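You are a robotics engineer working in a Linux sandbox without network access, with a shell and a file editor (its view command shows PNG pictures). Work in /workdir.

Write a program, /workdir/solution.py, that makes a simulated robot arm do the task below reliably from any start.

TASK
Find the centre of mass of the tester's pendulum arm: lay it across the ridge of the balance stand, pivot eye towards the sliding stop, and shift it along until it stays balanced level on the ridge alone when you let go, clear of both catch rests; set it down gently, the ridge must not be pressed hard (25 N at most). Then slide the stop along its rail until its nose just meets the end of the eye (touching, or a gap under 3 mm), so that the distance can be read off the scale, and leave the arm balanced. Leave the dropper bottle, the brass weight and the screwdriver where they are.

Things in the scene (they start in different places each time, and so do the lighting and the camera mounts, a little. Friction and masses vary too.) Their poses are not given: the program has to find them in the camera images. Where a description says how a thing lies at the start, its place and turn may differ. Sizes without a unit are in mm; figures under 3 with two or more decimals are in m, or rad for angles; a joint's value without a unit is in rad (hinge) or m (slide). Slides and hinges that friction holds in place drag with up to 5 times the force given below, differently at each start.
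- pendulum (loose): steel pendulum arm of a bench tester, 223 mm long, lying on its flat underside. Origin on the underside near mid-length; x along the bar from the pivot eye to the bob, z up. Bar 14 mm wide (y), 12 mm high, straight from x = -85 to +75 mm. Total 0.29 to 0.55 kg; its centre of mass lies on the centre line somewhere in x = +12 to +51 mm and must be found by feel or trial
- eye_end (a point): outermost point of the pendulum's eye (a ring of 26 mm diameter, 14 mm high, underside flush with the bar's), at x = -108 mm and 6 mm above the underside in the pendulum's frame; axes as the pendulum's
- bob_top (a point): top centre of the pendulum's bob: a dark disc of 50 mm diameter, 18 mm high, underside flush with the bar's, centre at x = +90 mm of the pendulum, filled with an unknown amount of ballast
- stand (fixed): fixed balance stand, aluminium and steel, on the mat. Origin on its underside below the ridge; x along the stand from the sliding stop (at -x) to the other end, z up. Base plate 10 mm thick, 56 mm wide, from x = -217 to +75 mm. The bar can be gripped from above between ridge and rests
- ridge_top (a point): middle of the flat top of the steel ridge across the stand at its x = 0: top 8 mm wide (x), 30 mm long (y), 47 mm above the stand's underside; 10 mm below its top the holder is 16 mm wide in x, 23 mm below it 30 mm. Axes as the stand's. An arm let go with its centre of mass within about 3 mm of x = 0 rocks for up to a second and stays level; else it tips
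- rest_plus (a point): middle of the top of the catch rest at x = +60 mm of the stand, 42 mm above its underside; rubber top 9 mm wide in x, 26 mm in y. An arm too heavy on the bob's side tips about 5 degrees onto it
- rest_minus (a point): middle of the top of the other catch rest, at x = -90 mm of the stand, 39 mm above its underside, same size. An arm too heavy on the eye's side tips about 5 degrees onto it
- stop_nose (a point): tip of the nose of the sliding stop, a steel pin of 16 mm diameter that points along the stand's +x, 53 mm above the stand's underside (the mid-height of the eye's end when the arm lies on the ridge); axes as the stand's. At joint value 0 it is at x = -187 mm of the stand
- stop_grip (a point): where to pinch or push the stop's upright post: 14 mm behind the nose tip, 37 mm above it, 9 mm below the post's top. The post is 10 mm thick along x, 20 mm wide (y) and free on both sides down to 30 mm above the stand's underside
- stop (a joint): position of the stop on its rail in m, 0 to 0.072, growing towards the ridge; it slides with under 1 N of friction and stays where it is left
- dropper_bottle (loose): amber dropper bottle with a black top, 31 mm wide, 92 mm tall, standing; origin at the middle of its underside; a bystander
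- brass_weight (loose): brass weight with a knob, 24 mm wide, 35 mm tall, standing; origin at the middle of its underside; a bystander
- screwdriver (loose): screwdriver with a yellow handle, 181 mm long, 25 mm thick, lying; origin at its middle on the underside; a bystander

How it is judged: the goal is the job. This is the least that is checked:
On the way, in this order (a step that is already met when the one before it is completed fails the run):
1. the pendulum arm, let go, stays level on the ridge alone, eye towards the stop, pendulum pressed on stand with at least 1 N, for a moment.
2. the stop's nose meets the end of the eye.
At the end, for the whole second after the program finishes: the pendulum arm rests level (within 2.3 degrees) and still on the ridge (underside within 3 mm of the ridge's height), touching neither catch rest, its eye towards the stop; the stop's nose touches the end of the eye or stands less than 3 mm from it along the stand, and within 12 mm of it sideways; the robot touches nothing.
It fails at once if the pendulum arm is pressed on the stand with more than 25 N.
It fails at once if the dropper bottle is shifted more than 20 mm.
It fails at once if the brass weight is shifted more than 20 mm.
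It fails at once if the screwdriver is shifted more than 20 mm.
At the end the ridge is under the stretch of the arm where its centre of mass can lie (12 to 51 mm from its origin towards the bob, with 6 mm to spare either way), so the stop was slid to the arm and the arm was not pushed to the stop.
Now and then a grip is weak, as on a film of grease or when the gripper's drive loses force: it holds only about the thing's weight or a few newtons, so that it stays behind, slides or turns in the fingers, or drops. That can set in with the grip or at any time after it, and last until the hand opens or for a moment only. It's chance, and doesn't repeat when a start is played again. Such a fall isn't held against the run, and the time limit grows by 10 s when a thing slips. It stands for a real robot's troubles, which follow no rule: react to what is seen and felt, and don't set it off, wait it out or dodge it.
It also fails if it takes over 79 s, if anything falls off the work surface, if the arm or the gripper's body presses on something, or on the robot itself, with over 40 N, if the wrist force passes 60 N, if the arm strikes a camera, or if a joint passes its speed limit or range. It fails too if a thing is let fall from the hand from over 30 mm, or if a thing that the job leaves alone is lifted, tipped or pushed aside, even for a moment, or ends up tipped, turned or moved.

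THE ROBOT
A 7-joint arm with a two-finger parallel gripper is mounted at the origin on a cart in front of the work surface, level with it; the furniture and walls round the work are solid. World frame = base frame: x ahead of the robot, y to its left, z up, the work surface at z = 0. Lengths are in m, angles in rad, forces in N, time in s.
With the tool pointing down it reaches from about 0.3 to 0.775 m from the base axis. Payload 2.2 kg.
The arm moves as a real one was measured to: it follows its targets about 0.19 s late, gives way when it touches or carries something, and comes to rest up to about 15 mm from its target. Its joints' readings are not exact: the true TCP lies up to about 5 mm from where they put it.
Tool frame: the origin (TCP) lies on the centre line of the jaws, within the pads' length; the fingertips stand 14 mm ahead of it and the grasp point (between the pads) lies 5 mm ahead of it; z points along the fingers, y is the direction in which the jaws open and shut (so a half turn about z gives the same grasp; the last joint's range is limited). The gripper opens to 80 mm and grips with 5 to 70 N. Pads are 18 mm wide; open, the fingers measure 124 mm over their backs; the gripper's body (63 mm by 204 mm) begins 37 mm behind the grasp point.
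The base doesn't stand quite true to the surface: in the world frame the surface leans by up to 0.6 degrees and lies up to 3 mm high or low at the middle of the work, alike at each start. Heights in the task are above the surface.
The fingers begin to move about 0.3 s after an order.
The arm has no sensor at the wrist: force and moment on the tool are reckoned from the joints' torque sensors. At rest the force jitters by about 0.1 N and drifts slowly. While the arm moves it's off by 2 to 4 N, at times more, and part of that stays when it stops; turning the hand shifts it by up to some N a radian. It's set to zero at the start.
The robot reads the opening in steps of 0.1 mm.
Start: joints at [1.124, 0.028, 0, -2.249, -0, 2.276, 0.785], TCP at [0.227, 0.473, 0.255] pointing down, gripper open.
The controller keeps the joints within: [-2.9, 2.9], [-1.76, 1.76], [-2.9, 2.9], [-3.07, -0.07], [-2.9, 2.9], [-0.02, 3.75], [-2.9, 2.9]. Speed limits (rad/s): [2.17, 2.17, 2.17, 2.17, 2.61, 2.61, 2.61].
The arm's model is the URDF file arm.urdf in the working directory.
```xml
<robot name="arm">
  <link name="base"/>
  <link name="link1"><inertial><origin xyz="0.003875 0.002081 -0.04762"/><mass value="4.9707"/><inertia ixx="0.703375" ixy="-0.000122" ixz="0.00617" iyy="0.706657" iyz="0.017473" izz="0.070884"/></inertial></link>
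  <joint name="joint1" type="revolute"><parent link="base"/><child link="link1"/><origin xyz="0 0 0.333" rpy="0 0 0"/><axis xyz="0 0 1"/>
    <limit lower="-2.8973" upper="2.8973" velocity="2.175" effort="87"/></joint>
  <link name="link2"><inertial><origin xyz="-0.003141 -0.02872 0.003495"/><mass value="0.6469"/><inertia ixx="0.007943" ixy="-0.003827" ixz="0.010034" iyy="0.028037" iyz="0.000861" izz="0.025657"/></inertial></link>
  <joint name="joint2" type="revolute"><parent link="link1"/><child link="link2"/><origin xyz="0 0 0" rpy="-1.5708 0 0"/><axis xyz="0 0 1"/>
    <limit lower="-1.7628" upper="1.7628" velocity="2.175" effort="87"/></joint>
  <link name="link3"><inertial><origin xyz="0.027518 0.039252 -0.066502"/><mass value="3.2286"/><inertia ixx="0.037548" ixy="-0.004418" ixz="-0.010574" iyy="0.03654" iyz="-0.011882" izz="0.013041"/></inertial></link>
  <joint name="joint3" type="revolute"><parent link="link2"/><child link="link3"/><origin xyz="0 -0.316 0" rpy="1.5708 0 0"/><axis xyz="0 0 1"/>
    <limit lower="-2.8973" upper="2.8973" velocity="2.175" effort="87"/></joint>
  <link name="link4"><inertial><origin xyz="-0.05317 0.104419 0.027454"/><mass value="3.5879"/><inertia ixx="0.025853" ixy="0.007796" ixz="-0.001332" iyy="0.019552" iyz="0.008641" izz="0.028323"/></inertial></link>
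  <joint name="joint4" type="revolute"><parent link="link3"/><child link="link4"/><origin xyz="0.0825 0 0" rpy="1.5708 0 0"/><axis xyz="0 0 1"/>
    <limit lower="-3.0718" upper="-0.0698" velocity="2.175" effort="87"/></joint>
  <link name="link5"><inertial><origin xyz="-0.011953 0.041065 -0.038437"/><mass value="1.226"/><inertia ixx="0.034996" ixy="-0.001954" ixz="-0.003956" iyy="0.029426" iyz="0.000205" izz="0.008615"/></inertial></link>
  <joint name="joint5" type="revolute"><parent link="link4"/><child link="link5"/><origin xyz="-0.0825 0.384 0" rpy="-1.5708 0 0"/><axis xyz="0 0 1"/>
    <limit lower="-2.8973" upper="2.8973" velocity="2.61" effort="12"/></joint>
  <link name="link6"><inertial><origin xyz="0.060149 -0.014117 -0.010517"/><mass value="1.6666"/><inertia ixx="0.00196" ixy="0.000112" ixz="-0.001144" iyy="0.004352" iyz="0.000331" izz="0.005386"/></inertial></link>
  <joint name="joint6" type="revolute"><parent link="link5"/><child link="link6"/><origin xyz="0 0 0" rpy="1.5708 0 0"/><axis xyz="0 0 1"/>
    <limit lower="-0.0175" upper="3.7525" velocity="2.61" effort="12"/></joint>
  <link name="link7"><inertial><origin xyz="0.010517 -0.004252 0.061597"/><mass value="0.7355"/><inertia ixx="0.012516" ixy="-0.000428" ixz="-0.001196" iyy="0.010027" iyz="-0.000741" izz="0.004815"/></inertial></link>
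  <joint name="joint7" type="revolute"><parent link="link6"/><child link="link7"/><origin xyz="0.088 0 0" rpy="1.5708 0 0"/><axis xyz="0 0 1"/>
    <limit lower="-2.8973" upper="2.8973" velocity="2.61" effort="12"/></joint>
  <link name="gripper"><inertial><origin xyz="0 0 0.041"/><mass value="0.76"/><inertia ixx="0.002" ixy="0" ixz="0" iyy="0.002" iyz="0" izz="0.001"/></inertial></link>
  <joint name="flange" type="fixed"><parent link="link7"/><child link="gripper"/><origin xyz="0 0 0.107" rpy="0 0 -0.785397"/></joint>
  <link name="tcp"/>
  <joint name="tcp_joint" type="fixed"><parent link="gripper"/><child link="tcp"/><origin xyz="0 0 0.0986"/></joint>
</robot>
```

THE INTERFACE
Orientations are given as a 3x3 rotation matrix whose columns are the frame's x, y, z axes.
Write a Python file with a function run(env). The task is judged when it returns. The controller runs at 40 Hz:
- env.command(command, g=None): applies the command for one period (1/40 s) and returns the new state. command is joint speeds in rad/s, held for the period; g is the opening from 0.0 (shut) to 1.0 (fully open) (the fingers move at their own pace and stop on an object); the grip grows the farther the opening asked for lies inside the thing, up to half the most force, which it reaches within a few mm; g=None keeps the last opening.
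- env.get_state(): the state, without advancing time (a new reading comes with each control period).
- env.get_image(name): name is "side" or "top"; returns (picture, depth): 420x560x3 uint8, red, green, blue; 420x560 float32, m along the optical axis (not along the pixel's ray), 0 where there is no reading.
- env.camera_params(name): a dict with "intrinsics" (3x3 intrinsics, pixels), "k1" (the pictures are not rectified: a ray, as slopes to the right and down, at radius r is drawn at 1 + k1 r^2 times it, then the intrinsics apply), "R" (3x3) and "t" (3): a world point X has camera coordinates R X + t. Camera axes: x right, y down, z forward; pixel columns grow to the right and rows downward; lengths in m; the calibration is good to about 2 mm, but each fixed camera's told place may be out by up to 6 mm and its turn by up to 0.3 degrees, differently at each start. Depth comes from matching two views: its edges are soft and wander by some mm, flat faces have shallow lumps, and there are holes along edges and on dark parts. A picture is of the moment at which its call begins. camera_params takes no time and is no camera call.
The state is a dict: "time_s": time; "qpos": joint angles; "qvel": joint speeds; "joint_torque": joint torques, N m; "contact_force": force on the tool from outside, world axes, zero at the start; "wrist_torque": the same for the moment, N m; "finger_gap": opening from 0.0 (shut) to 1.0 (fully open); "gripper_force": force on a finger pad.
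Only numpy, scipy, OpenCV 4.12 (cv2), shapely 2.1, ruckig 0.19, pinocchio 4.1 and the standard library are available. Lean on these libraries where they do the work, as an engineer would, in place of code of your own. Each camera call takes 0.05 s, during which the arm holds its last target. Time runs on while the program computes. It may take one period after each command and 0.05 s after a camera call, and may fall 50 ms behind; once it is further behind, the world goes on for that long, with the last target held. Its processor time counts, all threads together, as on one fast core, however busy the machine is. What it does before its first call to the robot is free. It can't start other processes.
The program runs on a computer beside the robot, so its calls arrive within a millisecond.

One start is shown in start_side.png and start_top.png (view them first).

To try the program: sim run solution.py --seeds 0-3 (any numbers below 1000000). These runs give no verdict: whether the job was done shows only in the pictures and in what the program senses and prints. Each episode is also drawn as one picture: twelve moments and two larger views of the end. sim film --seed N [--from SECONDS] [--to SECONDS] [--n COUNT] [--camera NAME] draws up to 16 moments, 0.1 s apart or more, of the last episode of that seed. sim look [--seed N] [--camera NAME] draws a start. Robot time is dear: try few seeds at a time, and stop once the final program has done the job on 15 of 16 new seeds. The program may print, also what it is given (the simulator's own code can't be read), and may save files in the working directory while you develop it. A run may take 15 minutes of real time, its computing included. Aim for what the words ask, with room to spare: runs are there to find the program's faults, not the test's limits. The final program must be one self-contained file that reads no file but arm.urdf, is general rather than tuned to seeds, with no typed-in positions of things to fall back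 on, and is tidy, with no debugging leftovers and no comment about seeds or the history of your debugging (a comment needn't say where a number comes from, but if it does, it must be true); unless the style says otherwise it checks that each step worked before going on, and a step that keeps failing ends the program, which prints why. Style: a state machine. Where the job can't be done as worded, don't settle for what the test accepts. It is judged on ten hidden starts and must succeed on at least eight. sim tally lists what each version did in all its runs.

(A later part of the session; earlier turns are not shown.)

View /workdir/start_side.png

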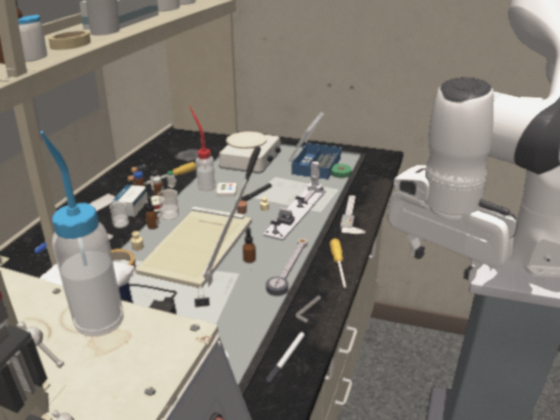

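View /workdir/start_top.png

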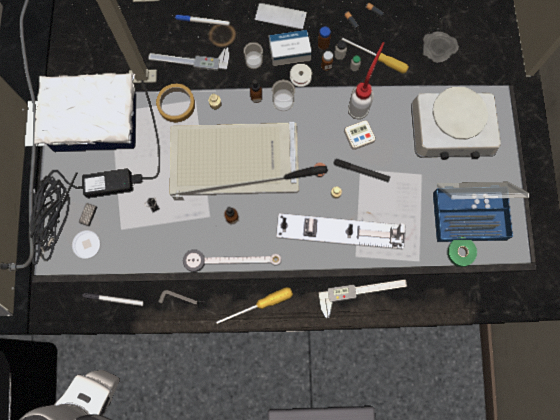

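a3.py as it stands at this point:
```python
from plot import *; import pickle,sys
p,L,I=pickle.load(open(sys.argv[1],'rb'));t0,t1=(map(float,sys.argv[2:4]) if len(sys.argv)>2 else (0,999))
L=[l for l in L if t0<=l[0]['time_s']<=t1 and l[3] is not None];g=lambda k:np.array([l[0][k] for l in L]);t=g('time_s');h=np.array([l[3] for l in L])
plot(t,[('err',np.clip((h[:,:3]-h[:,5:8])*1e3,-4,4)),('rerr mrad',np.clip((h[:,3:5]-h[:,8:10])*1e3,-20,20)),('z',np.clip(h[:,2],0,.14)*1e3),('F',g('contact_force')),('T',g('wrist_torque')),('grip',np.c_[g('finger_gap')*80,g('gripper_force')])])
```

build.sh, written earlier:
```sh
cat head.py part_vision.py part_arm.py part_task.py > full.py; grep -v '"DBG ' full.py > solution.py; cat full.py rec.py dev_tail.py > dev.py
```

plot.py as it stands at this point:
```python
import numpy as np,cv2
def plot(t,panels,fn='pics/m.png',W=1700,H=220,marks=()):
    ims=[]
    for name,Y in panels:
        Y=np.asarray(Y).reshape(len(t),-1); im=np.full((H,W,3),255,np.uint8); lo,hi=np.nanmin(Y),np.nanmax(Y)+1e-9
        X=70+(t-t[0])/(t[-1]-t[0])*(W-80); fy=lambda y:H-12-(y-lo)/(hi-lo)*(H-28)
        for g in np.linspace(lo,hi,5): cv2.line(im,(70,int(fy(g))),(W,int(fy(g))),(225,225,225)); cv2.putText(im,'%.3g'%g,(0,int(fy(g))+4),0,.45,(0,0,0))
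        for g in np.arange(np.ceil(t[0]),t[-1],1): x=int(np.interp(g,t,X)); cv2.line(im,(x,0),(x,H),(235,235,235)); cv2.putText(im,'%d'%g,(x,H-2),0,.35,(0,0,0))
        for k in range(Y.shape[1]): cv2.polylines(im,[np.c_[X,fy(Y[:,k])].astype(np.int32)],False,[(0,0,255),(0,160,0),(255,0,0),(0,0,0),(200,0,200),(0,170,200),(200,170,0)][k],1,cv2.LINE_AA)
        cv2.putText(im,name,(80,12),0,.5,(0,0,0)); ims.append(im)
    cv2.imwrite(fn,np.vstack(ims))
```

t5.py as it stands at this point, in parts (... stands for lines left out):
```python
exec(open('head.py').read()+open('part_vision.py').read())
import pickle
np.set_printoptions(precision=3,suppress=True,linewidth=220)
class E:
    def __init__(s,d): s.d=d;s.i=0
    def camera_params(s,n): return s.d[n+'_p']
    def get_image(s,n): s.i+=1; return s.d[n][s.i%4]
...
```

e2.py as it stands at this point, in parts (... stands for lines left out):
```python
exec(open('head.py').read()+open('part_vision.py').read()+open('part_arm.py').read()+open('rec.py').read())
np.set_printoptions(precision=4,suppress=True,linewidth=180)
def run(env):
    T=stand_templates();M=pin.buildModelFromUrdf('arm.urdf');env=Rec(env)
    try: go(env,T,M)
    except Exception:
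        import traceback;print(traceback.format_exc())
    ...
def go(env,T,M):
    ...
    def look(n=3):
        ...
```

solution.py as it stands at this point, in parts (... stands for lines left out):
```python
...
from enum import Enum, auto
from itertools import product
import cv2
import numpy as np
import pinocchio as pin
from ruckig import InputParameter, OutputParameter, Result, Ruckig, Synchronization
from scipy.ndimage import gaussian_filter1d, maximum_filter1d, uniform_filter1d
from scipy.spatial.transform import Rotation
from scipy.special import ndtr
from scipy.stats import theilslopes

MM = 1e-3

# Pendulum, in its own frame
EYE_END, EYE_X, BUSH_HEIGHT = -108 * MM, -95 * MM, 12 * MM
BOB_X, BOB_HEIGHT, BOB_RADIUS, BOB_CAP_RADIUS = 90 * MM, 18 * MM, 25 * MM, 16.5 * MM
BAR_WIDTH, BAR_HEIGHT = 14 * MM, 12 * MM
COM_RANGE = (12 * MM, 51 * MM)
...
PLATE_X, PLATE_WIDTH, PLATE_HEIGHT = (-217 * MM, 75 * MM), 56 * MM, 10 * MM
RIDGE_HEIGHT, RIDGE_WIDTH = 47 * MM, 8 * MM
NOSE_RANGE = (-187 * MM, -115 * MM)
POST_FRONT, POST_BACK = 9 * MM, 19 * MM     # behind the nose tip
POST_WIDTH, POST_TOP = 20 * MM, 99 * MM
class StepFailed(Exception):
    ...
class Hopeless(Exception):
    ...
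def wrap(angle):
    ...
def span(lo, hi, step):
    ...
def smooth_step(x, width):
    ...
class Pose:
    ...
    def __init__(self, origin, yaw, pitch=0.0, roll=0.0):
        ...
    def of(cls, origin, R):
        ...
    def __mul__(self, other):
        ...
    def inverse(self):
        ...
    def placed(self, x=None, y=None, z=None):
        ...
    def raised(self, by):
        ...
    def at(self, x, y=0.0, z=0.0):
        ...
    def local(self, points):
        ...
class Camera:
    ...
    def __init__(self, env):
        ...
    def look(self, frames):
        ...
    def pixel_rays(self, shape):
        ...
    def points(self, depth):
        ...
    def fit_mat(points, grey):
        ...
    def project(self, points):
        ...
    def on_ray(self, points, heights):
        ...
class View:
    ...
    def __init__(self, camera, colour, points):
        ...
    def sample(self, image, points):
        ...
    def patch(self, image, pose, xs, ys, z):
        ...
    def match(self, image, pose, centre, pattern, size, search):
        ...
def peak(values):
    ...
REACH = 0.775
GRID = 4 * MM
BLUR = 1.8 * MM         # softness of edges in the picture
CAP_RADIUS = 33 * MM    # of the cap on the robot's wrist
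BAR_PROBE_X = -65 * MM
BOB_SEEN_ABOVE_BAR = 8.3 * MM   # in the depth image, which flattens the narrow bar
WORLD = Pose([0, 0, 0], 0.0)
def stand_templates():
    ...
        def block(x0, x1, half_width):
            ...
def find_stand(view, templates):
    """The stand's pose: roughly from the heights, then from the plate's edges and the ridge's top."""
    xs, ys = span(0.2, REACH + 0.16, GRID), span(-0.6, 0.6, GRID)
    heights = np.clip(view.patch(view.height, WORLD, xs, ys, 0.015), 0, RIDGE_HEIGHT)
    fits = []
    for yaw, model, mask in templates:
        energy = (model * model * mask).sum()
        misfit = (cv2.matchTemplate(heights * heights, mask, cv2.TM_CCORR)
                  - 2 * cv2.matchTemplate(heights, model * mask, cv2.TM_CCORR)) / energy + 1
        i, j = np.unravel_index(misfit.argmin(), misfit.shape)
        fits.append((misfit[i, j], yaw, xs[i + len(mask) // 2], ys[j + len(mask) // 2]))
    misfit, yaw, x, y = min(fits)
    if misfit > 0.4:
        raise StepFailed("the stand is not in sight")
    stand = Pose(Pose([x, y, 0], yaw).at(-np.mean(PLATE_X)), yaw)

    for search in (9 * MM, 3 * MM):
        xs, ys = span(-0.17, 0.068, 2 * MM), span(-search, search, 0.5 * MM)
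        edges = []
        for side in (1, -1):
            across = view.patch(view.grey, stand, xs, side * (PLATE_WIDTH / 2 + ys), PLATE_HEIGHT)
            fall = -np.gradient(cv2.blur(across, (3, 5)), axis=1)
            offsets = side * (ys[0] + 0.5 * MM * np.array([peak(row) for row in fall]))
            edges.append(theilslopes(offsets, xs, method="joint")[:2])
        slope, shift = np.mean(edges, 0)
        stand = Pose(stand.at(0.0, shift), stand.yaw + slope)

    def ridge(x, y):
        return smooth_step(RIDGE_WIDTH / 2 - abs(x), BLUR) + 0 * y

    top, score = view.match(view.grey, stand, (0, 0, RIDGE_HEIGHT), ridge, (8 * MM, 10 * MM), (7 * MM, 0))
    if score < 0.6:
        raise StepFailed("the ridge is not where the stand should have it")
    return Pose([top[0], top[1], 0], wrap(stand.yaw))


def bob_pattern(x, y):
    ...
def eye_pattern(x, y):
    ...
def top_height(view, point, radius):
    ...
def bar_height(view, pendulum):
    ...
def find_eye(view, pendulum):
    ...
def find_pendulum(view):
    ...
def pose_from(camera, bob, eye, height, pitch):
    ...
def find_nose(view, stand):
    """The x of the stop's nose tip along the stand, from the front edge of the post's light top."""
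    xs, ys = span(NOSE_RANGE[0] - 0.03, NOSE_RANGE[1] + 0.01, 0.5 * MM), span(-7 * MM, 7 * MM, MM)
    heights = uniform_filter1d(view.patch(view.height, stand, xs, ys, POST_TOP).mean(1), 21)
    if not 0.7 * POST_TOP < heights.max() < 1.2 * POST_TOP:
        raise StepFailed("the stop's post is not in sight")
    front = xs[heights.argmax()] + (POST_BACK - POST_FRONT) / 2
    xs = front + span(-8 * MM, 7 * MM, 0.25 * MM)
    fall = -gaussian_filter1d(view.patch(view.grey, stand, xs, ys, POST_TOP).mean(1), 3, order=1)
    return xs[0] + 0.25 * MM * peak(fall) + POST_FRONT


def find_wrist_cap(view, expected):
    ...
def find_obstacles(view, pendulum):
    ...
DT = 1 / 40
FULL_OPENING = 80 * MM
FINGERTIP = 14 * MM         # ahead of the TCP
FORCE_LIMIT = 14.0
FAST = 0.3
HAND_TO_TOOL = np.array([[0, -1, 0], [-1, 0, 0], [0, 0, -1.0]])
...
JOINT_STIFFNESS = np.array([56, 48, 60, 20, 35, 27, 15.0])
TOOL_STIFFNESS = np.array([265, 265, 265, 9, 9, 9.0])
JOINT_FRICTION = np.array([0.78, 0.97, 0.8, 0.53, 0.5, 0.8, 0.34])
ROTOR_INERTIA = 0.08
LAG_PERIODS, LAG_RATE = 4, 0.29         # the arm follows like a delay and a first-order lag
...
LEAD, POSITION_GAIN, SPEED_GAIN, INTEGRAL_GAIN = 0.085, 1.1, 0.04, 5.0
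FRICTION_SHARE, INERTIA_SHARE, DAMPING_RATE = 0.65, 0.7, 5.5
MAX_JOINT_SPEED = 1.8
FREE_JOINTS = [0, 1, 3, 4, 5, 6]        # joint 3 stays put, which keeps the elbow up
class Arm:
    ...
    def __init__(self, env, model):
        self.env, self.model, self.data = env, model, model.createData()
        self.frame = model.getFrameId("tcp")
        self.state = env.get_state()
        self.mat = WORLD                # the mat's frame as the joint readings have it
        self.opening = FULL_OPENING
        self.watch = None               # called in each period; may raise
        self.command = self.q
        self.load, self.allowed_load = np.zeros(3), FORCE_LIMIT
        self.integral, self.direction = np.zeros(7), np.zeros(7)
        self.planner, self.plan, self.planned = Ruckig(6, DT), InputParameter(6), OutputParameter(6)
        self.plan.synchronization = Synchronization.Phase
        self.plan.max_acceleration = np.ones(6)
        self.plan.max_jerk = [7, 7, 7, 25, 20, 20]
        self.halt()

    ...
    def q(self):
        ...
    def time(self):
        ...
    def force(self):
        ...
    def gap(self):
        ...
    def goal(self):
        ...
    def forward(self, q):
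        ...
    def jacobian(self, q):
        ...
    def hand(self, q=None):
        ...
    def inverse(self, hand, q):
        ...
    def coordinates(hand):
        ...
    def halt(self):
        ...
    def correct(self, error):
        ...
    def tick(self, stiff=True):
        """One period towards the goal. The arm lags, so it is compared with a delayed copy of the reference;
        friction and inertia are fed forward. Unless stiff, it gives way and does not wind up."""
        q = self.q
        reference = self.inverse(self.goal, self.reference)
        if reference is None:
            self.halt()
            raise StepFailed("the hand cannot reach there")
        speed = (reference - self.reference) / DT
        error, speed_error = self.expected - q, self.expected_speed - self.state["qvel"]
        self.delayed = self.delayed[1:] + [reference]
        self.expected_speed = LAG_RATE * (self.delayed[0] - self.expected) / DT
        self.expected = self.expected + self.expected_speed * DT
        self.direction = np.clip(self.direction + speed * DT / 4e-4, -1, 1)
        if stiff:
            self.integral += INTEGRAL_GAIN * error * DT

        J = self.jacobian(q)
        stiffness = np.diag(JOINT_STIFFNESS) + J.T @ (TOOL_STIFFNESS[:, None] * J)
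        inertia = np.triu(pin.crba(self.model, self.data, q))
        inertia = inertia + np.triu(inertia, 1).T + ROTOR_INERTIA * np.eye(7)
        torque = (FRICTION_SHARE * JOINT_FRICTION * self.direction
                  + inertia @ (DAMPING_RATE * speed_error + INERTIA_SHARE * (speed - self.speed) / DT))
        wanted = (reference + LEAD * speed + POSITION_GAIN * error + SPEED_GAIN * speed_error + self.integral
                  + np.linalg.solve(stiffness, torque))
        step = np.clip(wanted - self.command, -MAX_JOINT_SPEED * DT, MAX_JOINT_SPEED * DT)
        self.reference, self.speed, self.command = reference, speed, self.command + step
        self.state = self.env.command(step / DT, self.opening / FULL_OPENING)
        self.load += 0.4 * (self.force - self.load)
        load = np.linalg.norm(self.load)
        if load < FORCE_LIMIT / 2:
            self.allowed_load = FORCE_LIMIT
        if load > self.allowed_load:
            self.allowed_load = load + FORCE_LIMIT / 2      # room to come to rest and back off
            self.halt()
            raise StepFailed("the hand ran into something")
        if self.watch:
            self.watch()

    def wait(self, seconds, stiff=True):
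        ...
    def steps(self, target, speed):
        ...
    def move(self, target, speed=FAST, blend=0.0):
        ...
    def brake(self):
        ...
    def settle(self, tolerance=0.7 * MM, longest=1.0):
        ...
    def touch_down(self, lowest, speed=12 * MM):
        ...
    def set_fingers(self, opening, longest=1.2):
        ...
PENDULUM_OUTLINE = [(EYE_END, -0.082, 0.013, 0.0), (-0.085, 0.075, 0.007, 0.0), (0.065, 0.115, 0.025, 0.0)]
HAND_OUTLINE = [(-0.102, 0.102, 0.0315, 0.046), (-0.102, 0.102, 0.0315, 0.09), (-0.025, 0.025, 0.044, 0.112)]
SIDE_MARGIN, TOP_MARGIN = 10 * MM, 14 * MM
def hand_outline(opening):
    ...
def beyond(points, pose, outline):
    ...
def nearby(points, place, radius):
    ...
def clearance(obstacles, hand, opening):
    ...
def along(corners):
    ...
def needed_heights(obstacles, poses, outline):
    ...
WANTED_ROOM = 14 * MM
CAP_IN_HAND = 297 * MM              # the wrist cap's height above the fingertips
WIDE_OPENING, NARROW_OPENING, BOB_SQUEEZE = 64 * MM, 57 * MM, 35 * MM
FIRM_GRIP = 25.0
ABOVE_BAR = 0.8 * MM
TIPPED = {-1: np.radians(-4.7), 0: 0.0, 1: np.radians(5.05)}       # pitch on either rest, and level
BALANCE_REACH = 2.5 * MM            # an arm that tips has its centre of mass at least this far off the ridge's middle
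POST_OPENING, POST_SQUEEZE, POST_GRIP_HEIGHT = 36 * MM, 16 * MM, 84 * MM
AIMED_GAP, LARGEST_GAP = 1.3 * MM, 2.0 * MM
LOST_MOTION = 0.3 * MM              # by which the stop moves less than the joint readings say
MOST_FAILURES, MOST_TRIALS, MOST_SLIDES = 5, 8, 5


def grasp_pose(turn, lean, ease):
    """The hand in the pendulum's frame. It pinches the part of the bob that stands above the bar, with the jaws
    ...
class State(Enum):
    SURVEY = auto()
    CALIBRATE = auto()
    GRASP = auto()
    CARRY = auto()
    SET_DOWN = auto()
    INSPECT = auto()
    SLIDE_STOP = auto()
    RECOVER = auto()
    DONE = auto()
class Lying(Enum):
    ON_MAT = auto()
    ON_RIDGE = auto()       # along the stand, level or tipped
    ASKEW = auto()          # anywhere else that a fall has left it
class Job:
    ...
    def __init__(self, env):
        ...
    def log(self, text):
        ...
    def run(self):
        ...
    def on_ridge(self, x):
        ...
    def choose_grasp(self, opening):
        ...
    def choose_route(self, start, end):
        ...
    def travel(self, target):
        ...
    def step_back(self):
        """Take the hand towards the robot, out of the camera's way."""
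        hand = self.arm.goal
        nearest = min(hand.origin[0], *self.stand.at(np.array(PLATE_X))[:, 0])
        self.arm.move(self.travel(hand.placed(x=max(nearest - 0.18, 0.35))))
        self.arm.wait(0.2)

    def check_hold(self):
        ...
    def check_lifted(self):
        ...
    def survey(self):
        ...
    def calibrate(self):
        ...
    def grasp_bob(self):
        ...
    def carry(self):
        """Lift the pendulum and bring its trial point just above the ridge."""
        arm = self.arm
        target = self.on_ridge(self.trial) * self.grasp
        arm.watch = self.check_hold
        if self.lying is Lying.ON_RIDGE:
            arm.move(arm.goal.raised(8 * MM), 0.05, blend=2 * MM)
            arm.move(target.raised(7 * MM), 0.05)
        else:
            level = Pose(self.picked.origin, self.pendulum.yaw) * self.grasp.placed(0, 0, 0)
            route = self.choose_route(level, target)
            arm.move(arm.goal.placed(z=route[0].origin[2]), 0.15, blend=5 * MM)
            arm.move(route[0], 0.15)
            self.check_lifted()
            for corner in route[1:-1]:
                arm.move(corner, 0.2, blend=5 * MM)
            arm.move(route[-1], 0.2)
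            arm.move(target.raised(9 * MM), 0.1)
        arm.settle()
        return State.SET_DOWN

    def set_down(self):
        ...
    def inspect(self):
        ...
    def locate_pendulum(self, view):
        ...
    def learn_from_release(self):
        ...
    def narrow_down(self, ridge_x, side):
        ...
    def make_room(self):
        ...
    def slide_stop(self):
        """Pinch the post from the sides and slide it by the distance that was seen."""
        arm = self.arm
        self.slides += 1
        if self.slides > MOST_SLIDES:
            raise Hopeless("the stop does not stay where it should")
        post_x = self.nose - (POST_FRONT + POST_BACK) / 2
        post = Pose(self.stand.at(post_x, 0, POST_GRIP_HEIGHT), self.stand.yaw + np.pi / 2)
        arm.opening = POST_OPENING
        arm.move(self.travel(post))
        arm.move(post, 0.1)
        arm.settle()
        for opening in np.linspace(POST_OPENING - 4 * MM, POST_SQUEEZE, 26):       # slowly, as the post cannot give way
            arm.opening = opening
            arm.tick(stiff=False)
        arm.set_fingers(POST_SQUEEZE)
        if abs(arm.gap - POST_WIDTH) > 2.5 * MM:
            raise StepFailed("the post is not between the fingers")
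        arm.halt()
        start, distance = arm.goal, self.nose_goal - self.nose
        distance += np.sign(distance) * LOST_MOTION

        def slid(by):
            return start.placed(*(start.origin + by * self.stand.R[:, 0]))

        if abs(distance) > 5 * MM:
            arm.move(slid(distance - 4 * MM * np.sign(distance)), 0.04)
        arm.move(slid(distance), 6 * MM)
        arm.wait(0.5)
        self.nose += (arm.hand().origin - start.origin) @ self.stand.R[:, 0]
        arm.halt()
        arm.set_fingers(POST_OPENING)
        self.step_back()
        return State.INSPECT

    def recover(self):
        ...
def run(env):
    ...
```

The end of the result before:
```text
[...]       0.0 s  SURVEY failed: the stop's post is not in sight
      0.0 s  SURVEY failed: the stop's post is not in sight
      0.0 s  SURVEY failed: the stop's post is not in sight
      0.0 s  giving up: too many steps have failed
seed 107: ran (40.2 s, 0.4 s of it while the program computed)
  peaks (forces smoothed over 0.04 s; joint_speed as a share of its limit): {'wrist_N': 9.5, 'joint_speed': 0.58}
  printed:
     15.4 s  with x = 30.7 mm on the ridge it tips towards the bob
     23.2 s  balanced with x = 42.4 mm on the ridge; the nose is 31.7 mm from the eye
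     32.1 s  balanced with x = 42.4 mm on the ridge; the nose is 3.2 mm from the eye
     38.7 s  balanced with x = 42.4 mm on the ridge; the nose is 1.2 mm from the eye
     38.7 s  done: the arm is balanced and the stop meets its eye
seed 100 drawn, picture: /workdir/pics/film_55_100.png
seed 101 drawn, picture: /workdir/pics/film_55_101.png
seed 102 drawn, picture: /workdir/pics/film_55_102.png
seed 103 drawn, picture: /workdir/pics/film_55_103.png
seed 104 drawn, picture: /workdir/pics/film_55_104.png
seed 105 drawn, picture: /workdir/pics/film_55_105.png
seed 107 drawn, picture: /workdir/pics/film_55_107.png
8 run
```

```bash
cd /workdir; rm data/r_*; sim run dev.py --seeds 102,106,107 | grep -v -E "DBG (down|route|grasp|grip|touch)"; ls data/r_*
```

```text
seed 102: ran (32.9 s, 0.42 s of it while the program computed)
  peaks (forces smoothed over 0.04 s; joint_speed as a share of its limit): {'wrist_N': 13.96, 'joint_speed': 0.68}
  printed:
      9.2 s  DBG lifted eye [-90.9   0.4  12. ] sag 0.1
     15.6 s  DBG bob [59.7 -1.2 65.7] eye [-125.3   -0.7   61. ] pitch -0.4 dz 0.7
     15.6 s  DBG learn 0.9 0.3
     15.6 s  balanced with x = 30.3 mm on the ridge; the nose is 41.6 mm from the eye
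     15.6 s  DBG nose -179.97 eye -138.34 -1.1
     15.6 s  DBG post room [50, 50]
     20.4 s  DBG post 19.6 35.0 [2.5 0.7 0.2]
     22.7 s  DBG slid -> -139.45 F [-1.6  0.2  1.6]
     25.0 s  DBG bob [59.6 -1.1 65.8] eye [-125.3   -0.6   61.2] pitch -0.4 dz 0.8
     25.0 s  balanced with x = 30.4 mm on the ridge; the nose is 2.6 mm from the eye
     25.0 s  DBG nose -141.01 eye -138.37 -1.1
     25.0 s  DBG post room [50, 50]
     28.2 s  DBG post 19.6 35.0 [ 2.2 -0.1  0.1]
     29.1 s  DBG slid -> -139.57 F [-5.6 -0.4  5. ]
     31.4 s  DBG bob [59.6 -1.3 65. ] eye [-125.3   -0.6   61.3] pitch -0.7 dz -0.0
     31.4 s  balanced with x = 30.4 mm on the ridge; the nose is 0.8 mm from the eye
     31.4 s  DBG nose -139.11 eye -138.36 -1.1
     31.4 s  done: the arm is balanced and the stop meets its eye
    end 31.4
    data/r_775887.pkl
seed 106: ran (3.23 s, 0.72 s of it while the program computed)
  peaks (forces smoothed over 0.04 s; joint_speed as a share of its limit): {'wrist_N': 0.05, 'joint_speed': 0.0}
  printed:
      0.0 s  SURVEY failed: the stop's post is not in sight
      0.0 s  SURVEY failed: the stop's post is not in sight
      0.0 s  SURVEY failed: the stop's post is not in sight
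      0.0 s  SURVEY failed: the stop's post is not in sight
      0.0 s  SURVEY failed: the stop's post is not in sight
      0.0 s  SURVEY failed: the stop's post is not in sight
    Traceback (most recent call last):
      File "/workdir/dev.py", line 713, in run
        state = handlers[state]()
      File "/workdir/dev.py", line 824, in survey
        self.nose, self.stand = find_nose(view, stand), stand
                                ~~~~~~~~~^^^^^^^^^^^^^
      File "/workdir/dev.py", line 340, in find_nose
        raise StepFailed("the stop's post is not in sight")
    program.StepFailed: the stop's post is not in sight
    
    The above exception was the direct cause of the following exception:
    
    Traceback (most recent call last):
      File "/workdir/dev.py", line 1078, in run
        j.run()
        ~~~~~^^
      File "/workdir/dev.py", line 719, in run
        raise Hopeless("too many steps have failed") from reason
    program.Hopeless: too many steps have failed
    
    end 0.0
    data/r_146794.pkl
seed 107: ran (40.06 s, 0.43 s of it while the program computed)
  peaks (forces smoothed over 0.04 s; joint_speed as a share of its limit): {'wrist_N': 9.49, 'joint_speed': 0.58}
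  printed:
      8.7 s  DBG lifted eye [-93.8   0.6  12. ] sag -0.9
     15.3 s  DBG bob [60.7 -1.  62.2] eye [-124.7   -0.9   71.1] pitch -4.6 dz 1.9
     15.3 s  DBG learn 0.6 1.5
     15.3 s  with x = 30.6 mm on the ridge it tips towards the bob
     23.1 s  DBG bob [47.8  1.3 66.7] eye [-137.6    1.3   61.4] pitch -0.2 dz 1.7
     23.1 s  DBG learn 0.2 -0.3
     23.1 s  balanced with x = 42.2 mm on the ridge; the nose is 31.8 mm from the eye
     23.1 s  DBG nose -182.07 eye -150.24 0.8
     23.1 s  DBG post room [49, 50]
     27.5 s  DBG post 19.6 35.0 [0.7 1.1 0.4]
     29.6 s  DBG slid -> -151.32 F [ 2.3 -0.1  1.1]
     32.0 s  DBG bob [47.8  1.2 66.2] eye [-137.5    1.5   61.9] pitch -0.5 dz 1.2
     32.0 s  balanced with x = 42.2 mm on the ridge; the nose is 3.0 mm from the eye
     32.0 s  DBG nose -153.22 eye -150.25 0.9
     32.0 s  DBG post room [50, 50]
     35.2 s  DBG post 19.6 35.0 [0.3 0.2 0.1]
     36.1 s  DBG slid -> -151.52 F [-0.6  0.7  2.9]
     38.5 s  DBG bob [47.8  1.2 66.5] eye [-137.5    1.5   61.8] pitch -0.4 dz 1.5
     38.5 s  balanced with x = 42.2 mm on the ridge; the nose is 1.4 mm from the eye
     38.5 s  DBG nose -151.62 eye -150.24 0.9
     38.5 s  done: the arm is balanced and the stop meets its eye
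    end 38.4917
    data/r_5029.pkl
seed 102 drawn, picture: /workdir/pics/film_58_102.png
seed 107 drawn, picture: /workdir/pics/film_58_107.png
3 run
data/r_146794.pkl
data/r_5029.pkl
data/r_775887.pkl
```

```bash
cd /workdir; python a3.py data/r_775887.pkl 18.5 31; cp pics/m.png pics/z.png
cat > t11.py <<'E'
exec(open('solution.py').read())
import pickle,sys,itertools
np.set_printoptions(precision=0,suppress=True,linewidth=200)
T=stand_templates();rows=[]
for f in sys.argv[1:]:
    p,L,I=pickle.load(open(f,'rb'))
    class E:
        i=-1
        def camera_params(s,n): return p[n]
        def get_image(s,n): s.i+=1; return I[s.i][2:]
    e=E();c=Camera(e);r=[]
    for t,g in itertools.groupby([x[0] for x in I]):
        n=min(4,len(list(g)));v=c.look(n)
        if t==0:st=find_stand(v,T);print(st.origin*1e3,np.degrees(st.yaw))
        if n<4:continue
        xs=span(-.23,-.11,.00025);ys=span(-.03,.03,.00025)
        a=v.patch(v.grey,st,xs,ys,.099).T[::-1].copy();h=v.patch(v.height,st,xs,ys,.099).T[::-1]*2300
        print(h.max()/2.3,h[92:148].mean(0).max()/2.3)
        try:k=int((find_nose(v,st)-.009+.23)/.00025);a[::6,k]=0;h[::6,k]=0
        except StepFailed:pass
        r.append(np.vstack([a,h]))
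    r=r[:1]+r[-2:] if len(r)>2 else (r*3)[:3];rows.append(np.hstack(r))
cv2.imwrite('pics/m.png',np.vstack(rows).clip(0,255).astype(np.uint8))
E
python t11.py data/r_*
```

View /workdir/pics/m.png

View /workdir/pics/z.png

```text
[632.   1.   0.] 90.20568008645634
100.30593 74.75829
[603.  33.   0.] 94.18065972910479
97.664406 92.08067
98.58164 95.715485
99.04998 94.73814
98.44473 92.29126
97.93779 93.009224
[658.  65.   0.] 86.65182729117879
96.23882 81.00116
94.270004 83.494835
97.76532 89.69057
98.0458 88.743835
```

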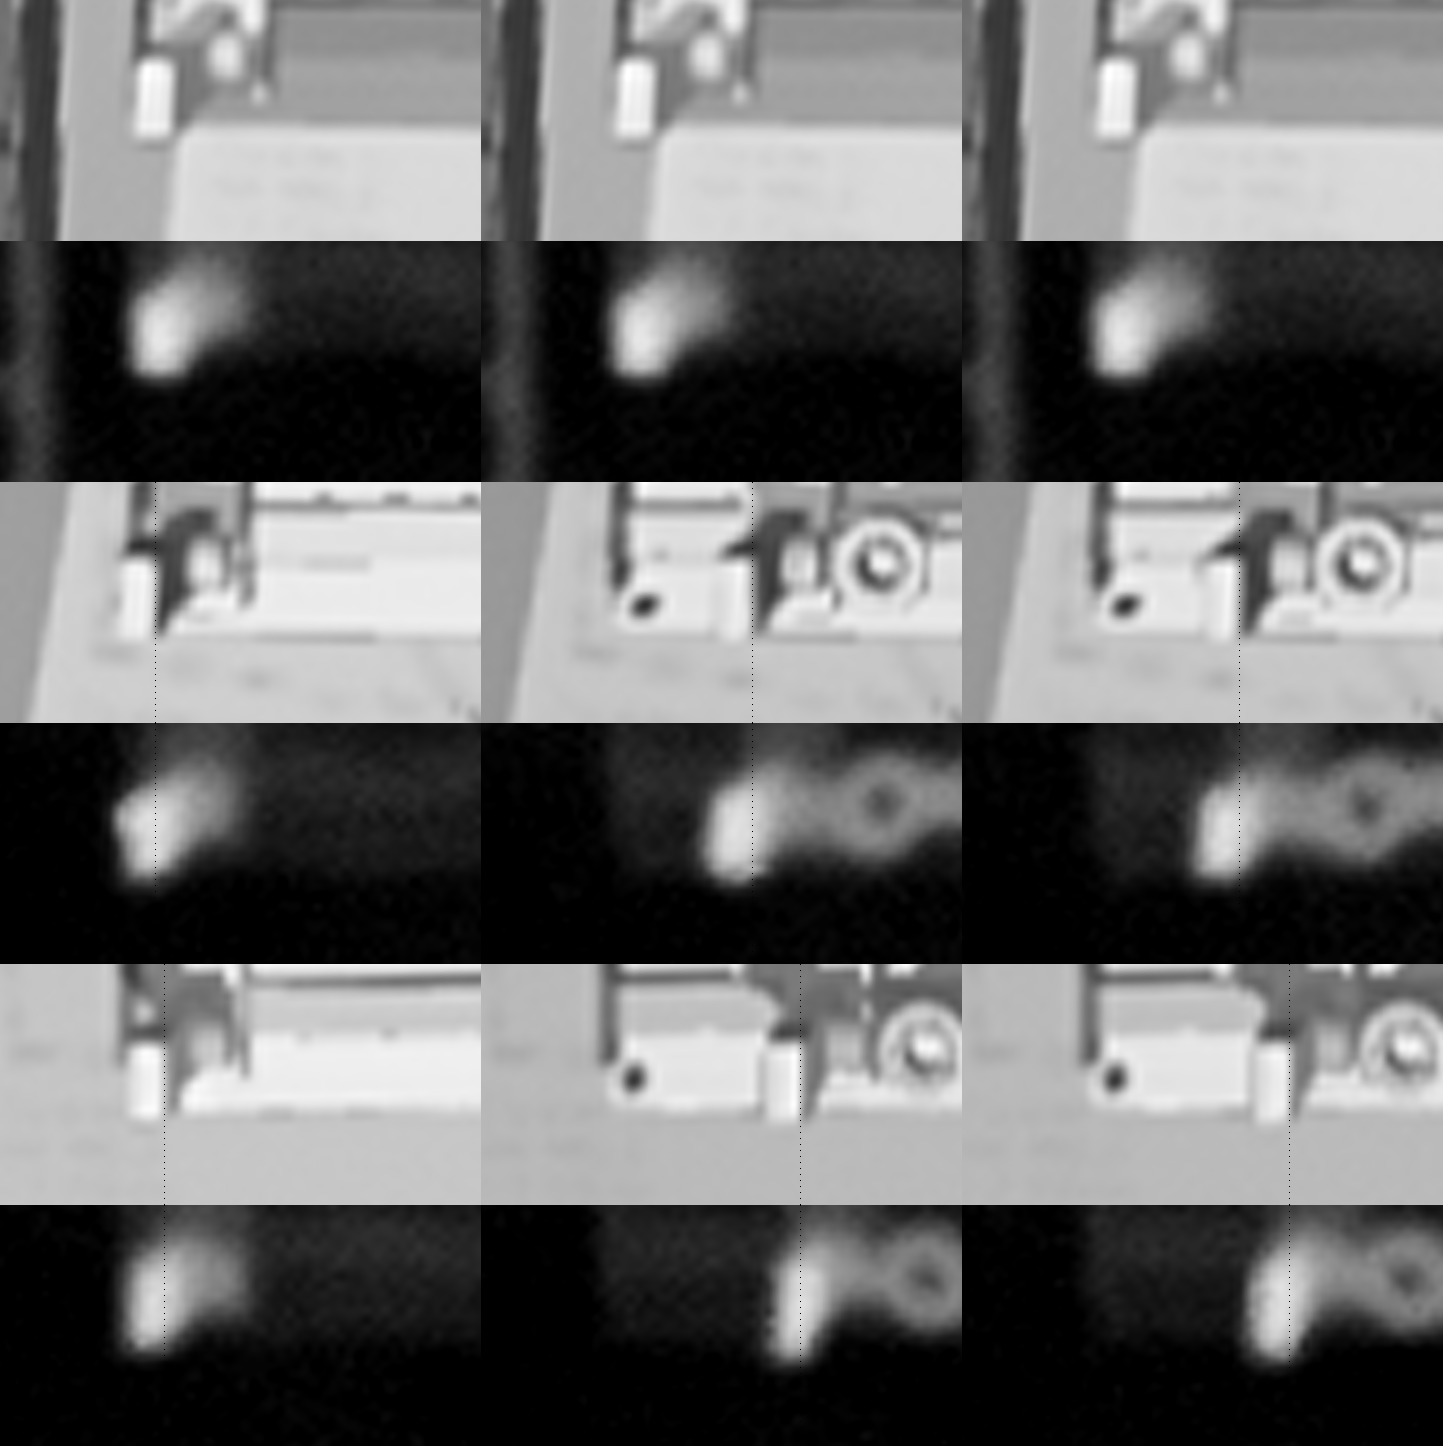

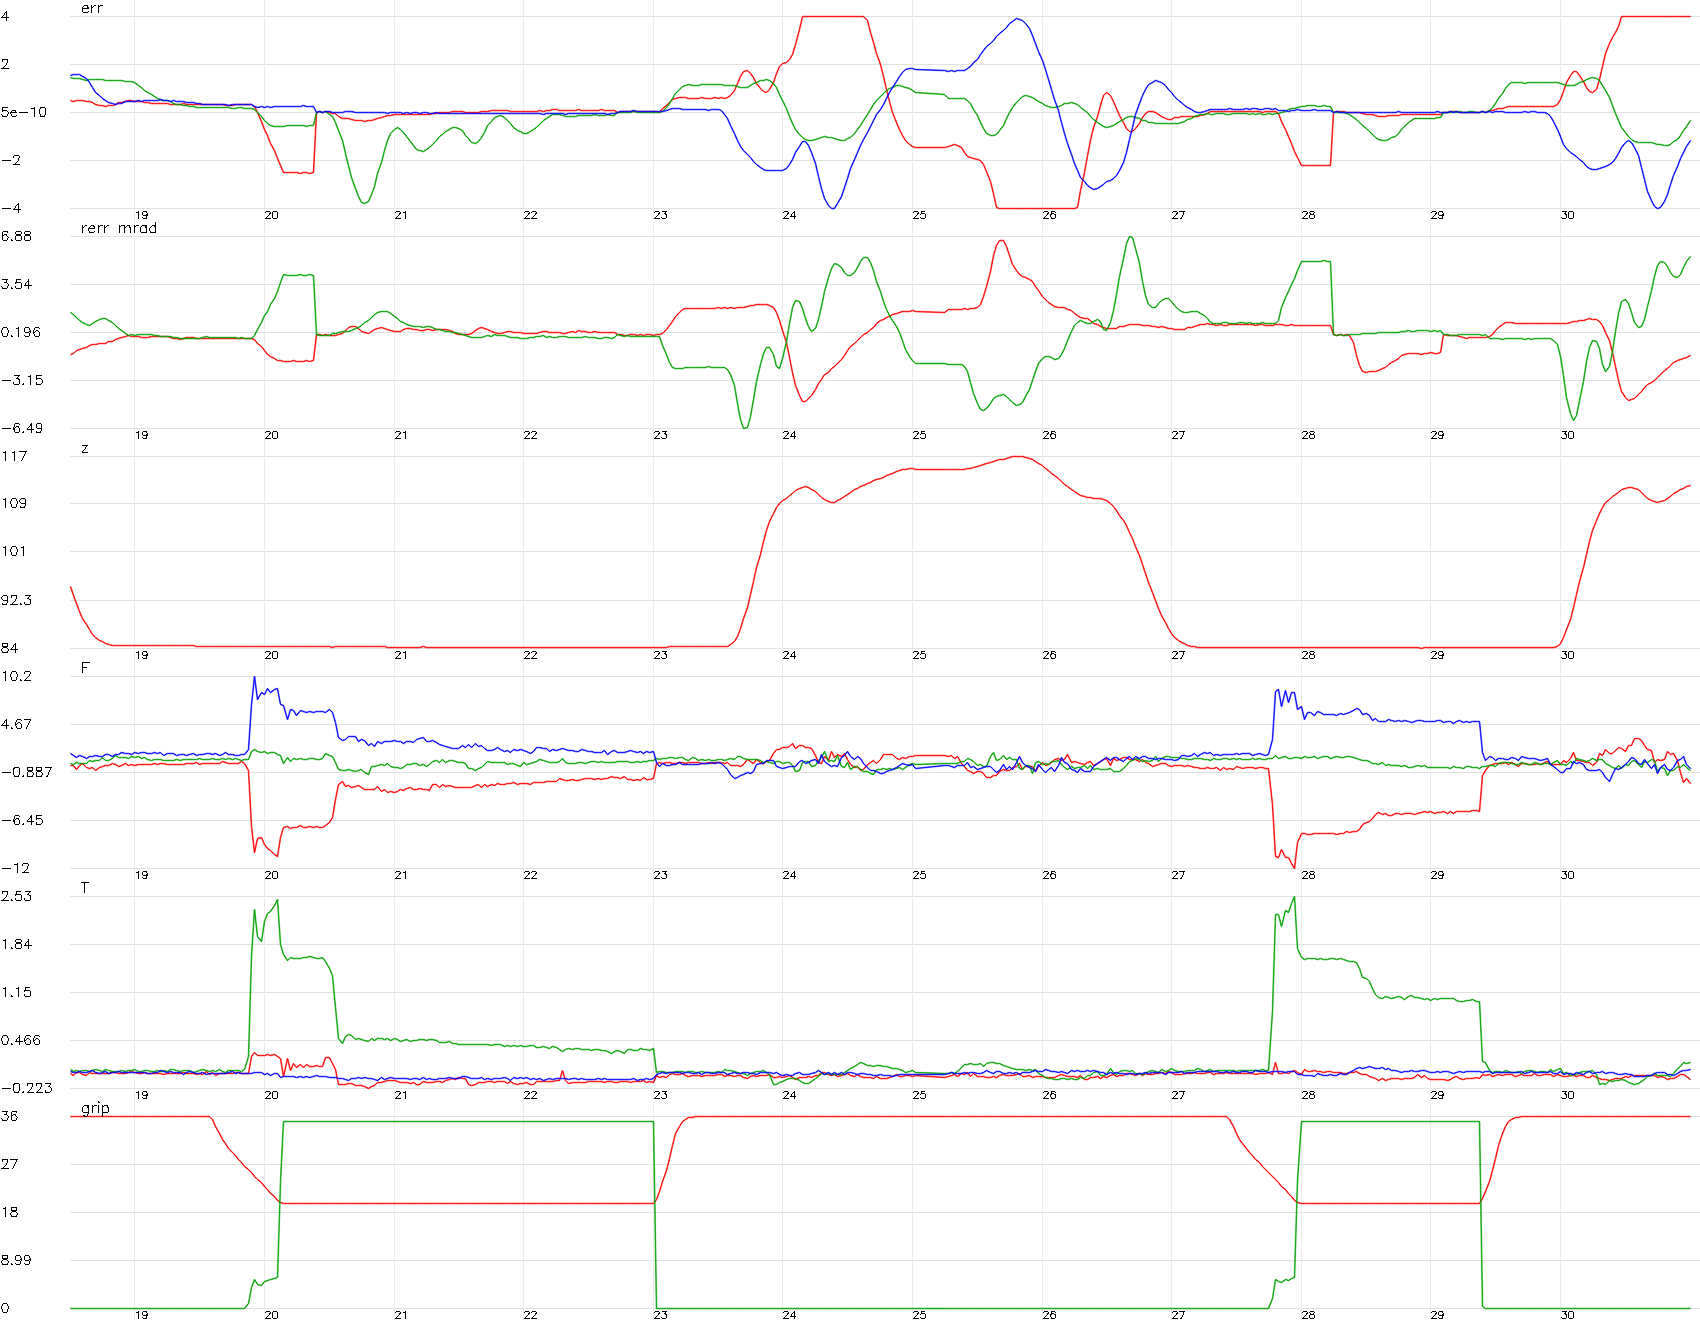

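```bash
cd /workdir; cat > t12.py <<'E'
exec(open('solution.py').read())
import pickle,sys,glob
np.set_printoptions(precision=1,suppress=True,linewidth=200)
T=stand_templates()
def views():
    for f in sorted(glob.glob('data/r_*'))+[l.split()[1] for l in open('seeds.txt')]:
        d=pickle.load(open(f,'rb'))
        if 'cap_' in f:p={'top':d['top_p']};I=d['top']
        else:p=d[0];I=[x[2:] for x in d[2]]
        class E:
            i=-1
            def camera_params(s,n): return p[n]
            def get_image(s,n): s.i+=1; return I[s.i]
        yield f,Camera(E()).look(4)
if __name__=='__main__':
  rows=[]
  for f,v in views():
    st=find_stand(v,T);xs=span(-.23,.085,.0007);ys=span(-.042,.042,.0007)
    a=v.patch(v.grey,st,xs,ys,.01).T[::-1].copy()
    for y in(-.028,.028):a[int(round((.042-y)/.0007)),::6]=0
    rows.append(a)
  while len(rows)%4:rows.append(a*0)
  cv2.imwrite('pics/m.png',np.vstack([np.hstack(rows[i:i+4]) for i in range(0,len(rows),4)]).clip(0,255).astype(np.uint8))
E
python t12.py
```

View /workdir/pics/m.png

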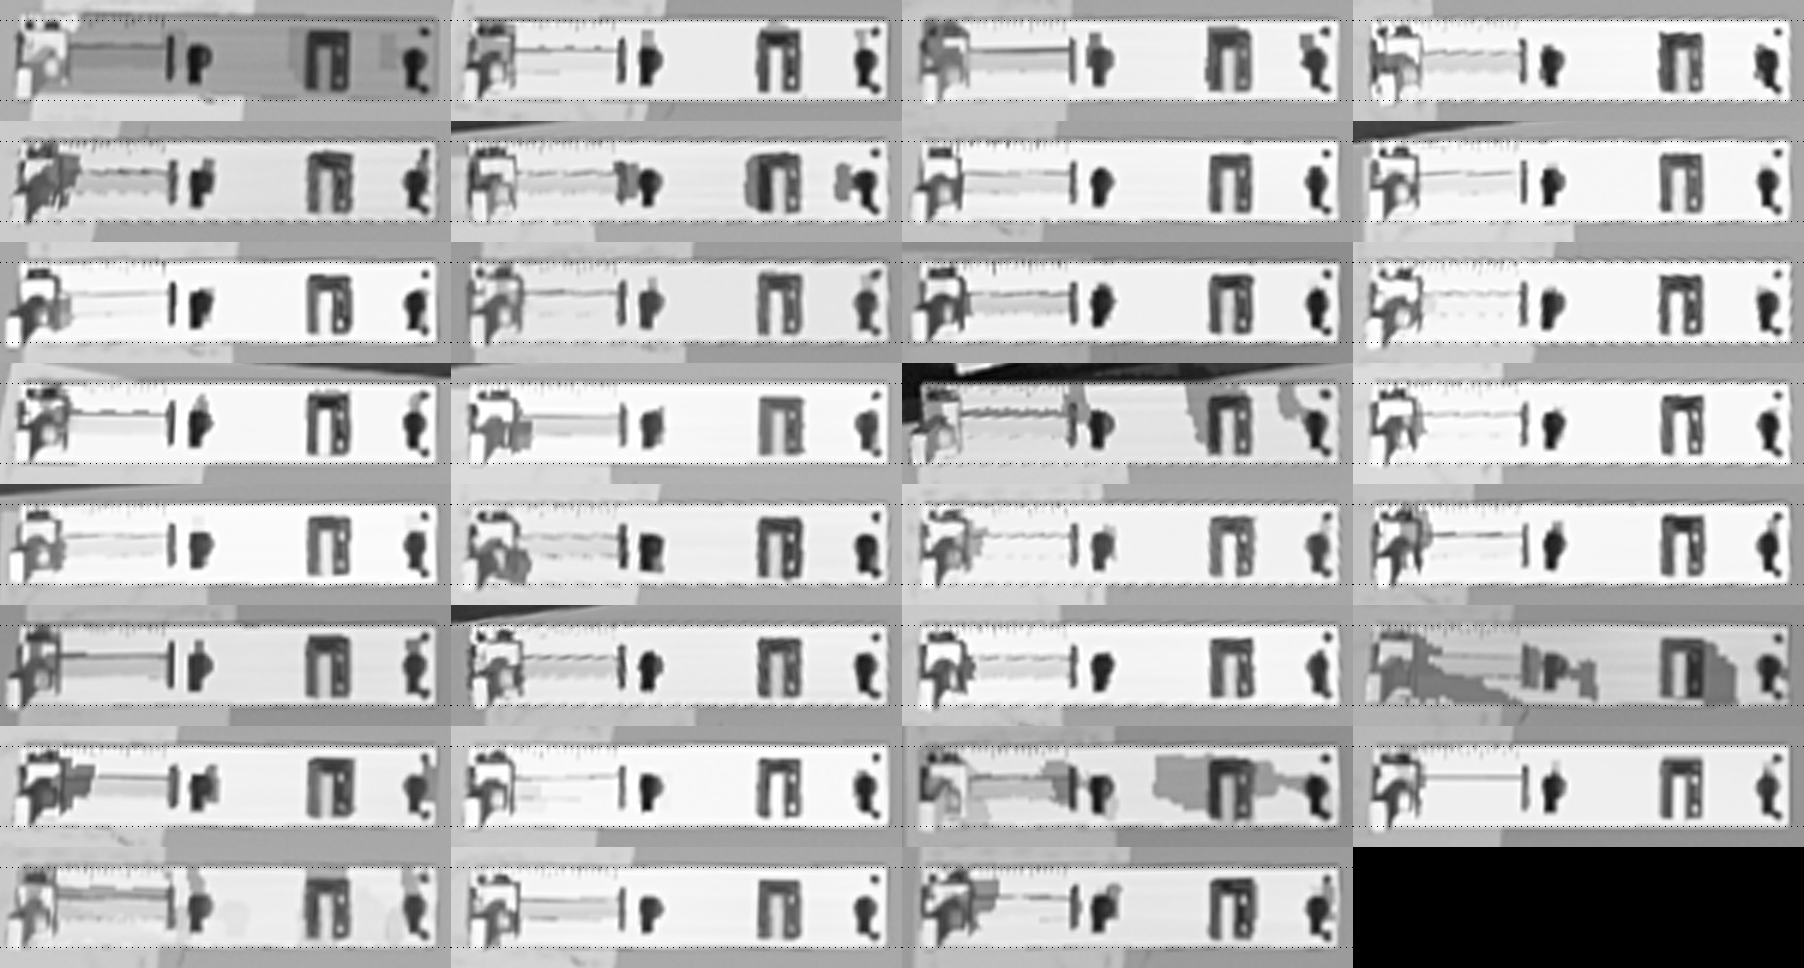

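```bash
cd /workdir; cp solution.py old.py; python - <<'E'
s=open('part_vision.py').read()
a=s.index("    for search in (9 * MM, 3 * MM):");b=s.index("    def ridge(x, y):")
s=s[:a]+'''    # The plate is lighter than the mat in the light and darker in shadow, so either kind of edge counts
    step = 0.25 * MM
    xs, shifts = span(-0.1, 0.14, 2 * MM)[:, None], span(-8 * MM, 8 * MM, step)
    turns = np.radians(span(-4, 4, 0.2))
    middle = Pose([x, y, 0], yaw)
    score = np.zeros((len(turns), len(shifts)))
    for (i, turn), side in product(enumerate(turns), (1, -1)):
        across = view.sample(view.grey, middle.at(xs, side * PLATE_WIDTH / 2 + shifts + turn * xs, PLATE_HEIGHT))
        score[i] += abs(np.gradient(across, axis=1)).mean(0)
    score = gaussian_filter1d(score, 3, axis=1)
    turn, shift = turns[0] + peak(score.max(1)) * (turns[1] - turns[0]), shifts[0] + peak(score.max(0)) * step
    stand = Pose(Pose(middle.at(0.0, shift), yaw + turn).at(-np.mean(PLATE_X)), yaw + turn)

'''+s[b:]
s=s.replace("    stand = Pose(Pose([x, y, 0], yaw).at(-np.mean(PLATE_X)), yaw)\n","")
s=s.replace('''    heights = uniform_filter1d(view.patch(view.height, stand, xs, ys, POST_TOP).mean(1), 21)
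''','''    heights = cv2.blur(view.patch(view.height, stand, xs, ys, POST_TOP), (5, 21)).max(1)
''')
open('part_vision.py','w').write(s)
s=open('head.py').read().replace("from scipy.stats import theilslopes\n","");open('head.py','w').write(s)
s=open('part_task.py').read()
s=s.replace('''        arm.settle()
        for opening in''','''        arm.settle()
        approach = arm.hand()
        arm.force_limit = POST_FORCE_LIMIT
        for opening in''').replace('''        start, distance = arm.goal, self.nose_goal - self.nose
''','''        start = arm.goal
        self.nose += (start.origin - approach.origin) @ self.stand.R[:, 0]      # dragged while the jaws centred
        distance = self.nose_goal - self.nose
''').replace('''        arm.set_fingers(POST_OPENING)
        self.step_back()''','''        arm.set_fingers(POST_OPENING)
        self.step_back()''').replace('''        hand = self.arm.goal
        nearest''','''        hand = self.arm.goal
        self.arm.force_limit = FORCE_LIMIT
        nearest''').replace("AIMED_GAP, LARGEST_GAP","POST_FORCE_LIMIT = 26.0             # the post pushes the hand into line as the jaws close\nAIMED_GAP, LARGEST_GAP")
open('part_task.py','w').write(s)
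s=open('part_arm.py').read()
s=s.replace("        self.load, self.allowed_load = np.zeros(3), FORCE_LIMIT\n","        self.force_limit = FORCE_LIMIT\n        self.load, self.tolerated = np.zeros(3), 0.0\n")
s=s.replace('''            self.allowed_load = FORCE_LIMIT
        if load > self.allowed_load:
            self.allowed_load = load + FORCE_LIMIT / 2 ''','''            self.tolerated = 0.0
        if load > max(self.force_limit, self.tolerated):
            self.tolerated = load + FORCE_LIMIT / 2 ''')
open('part_arm.py','w').write(s)
E
sh build.sh
cat > t13.py <<'E'
exec(open('t12.py').read().split("if __name__")[0])
import old,time
for f,v in views():
    t=time.process_time();st=find_stand(v,T);t=time.process_time()-t;o=old.find_stand(v,T);n=find_nose(v,st)
    try:no=old.find_nose(v,o)
    except Exception:no=0
    top,sc=v.match(v.grey,st,(n-.014,0,.099),lambda x,y:smooth_step(.005-x,BLUR)*smooth_step(.01-y,BLUR),(.007,.013),(.002,.007))
    r,sr=v.match(v.grey,st,(0,0,.047),lambda x,y:smooth_step(.004-abs(x),BLUR)+0*y,(.008,.01),(.007,0))
    print(f[5:-4].ljust(11),st.local(o.origin)[:2]*1e3,'dyaw %.2f nose %.1f %.1f post y %.1f ridge %.2f  %.2fs'%(np.degrees(o.yaw-st.yaw),n*1e3,no*1e3,st.local(top)[1]*1e3,sr,t))
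E
python t13.py
```

```text
r_146794    [-0.  -4.1] dyaw 0.45 nose -177.9 0.0 post y 0.9 ridge 0.99  0.17s
r_5029      [0. 0.] dyaw -0.36 nose -182.1 -182.0 post y 3.2 ridge 0.99  0.16s
r_775887    [-0.   0.1] dyaw -0.04 nose -179.9 -179.9 post y 1.0 ridge 0.99  0.16s
cap_538489  [ 0. -0.] dyaw -0.02 nose -179.5 -179.6 post y 1.5 ridge 0.98  0.17s
cap_455121  [-0.   0.2] dyaw -0.05 nose -184.0 -184.0 post y 1.1 ridge 0.99  0.17s
cap_549692  [0.  0.1] dyaw -0.07 nose -181.9 -181.9 post y 1.3 ridge 0.96  0.17s
cap_468501  [-0.   0.1] dyaw -0.01 nose -186.1 -186.1 post y 1.3 ridge 0.99  0.17s
cap_749326  [ 0. -0.] dyaw -0.05 nose -181.2 -181.2 post y 1.5 ridge 0.98  0.17s
cap_584949  [ 0. -0.] dyaw -0.04 nose -185.6 -185.6 post y 1.9 ridge 0.97  0.21s
cap_934120  [0.  0.1] dyaw -0.12 nose -178.0 -178.0 post y 2.1 ridge 0.99  0.17s
cap_242043  [-0.  0.] dyaw 0.02 nose -184.2 -184.2 post y 1.9 ridge 0.99  0.17s
cap_875729  [ 0.  -0.1] dyaw -0.02 nose -178.2 -178.2 post y 1.4 ridge 0.98  0.16s
cap_75041   [0.  0.1] dyaw -0.02 nose -179.4 -179.4 post y 1.9 ridge 0.99  0.16s
cap_921904  [0. 0.] dyaw -0.11 nose -182.0 -182.0 post y 1.4 ridge 0.99  0.17s
cap_310329  [0. 0.] dyaw 0.02 nose -185.9 -185.9 post y 0.0 ridge 0.98  0.16s
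cap_246100  [0. 0.] dyaw 0.00 nose -183.6 -183.6 post y 1.8 ridge 0.97  0.16s
cap_590038  [-0. -0.] dyaw -0.01 nose -186.2 -186.2 post y 1.2 ridge 0.99  0.16s
cap_437227  [0.  0.1] dyaw -0.22 nose -180.5 -180.5 post y 2.0 ridge 0.99  0.17s
cap_129214  [-0. -0.] dyaw -0.19 nose -181.0 -181.0 post y 1.9 ridge 0.98  0.17s
cap_233474  [ 0. -0.] dyaw -0.02 nose -180.1 -180.1 post y 1.3 ridge 0.98  0.17s
cap_553374  [-0.   0.2] dyaw -0.20 nose -184.8 -184.8 post y 2.5 ridge 0.98  0.17s
cap_186167  [0. 0.] dyaw -0.08 nose -177.5 -177.5 post y 1.8 ridge 0.99  0.16s
cap_420773  [0. 0.] dyaw -0.03 nose -184.5 -184.5 post y 1.5 ridge 0.99  0.16s
cap_283255  [-0.   0.1] dyaw 0.25 nose -183.5 -183.5 post y 0.6 ridge 0.98  0.19s
cap_267862  [0.  0.1] dyaw -0.05 nose -182.3 -182.3 post y 1.6 ridge 0.96  0.16s
cap_225925  [-0.  -0.1] dyaw -0.04 nose -182.4 -182.4 post y 0.8 ridge 0.97  0.16s
cap_604726  [-0.   0.1] dyaw 0.03 nose -180.2 -180.2 post y 1.2 ridge 0.98  0.17s
cap_554457  [ 0. -0.] dyaw -0.13 nose -179.4 -179.4 post y 1.0 ridge 0.99  0.17s
cap_716482  [-0. -0.] dyaw -0.13 nose -187.4 -187.3 post y 1.2 ridge 0.98  0.17s
cap_85443   [-0. -0.] dyaw -0.08 nose -178.9 -178.9 post y 1.3 ridge 0.99  0.17s
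cap_355569  [0.  0.2] dyaw -0.10 nose -177.5 -177.5 post y 2.1 ridge 0.99  0.17s
```

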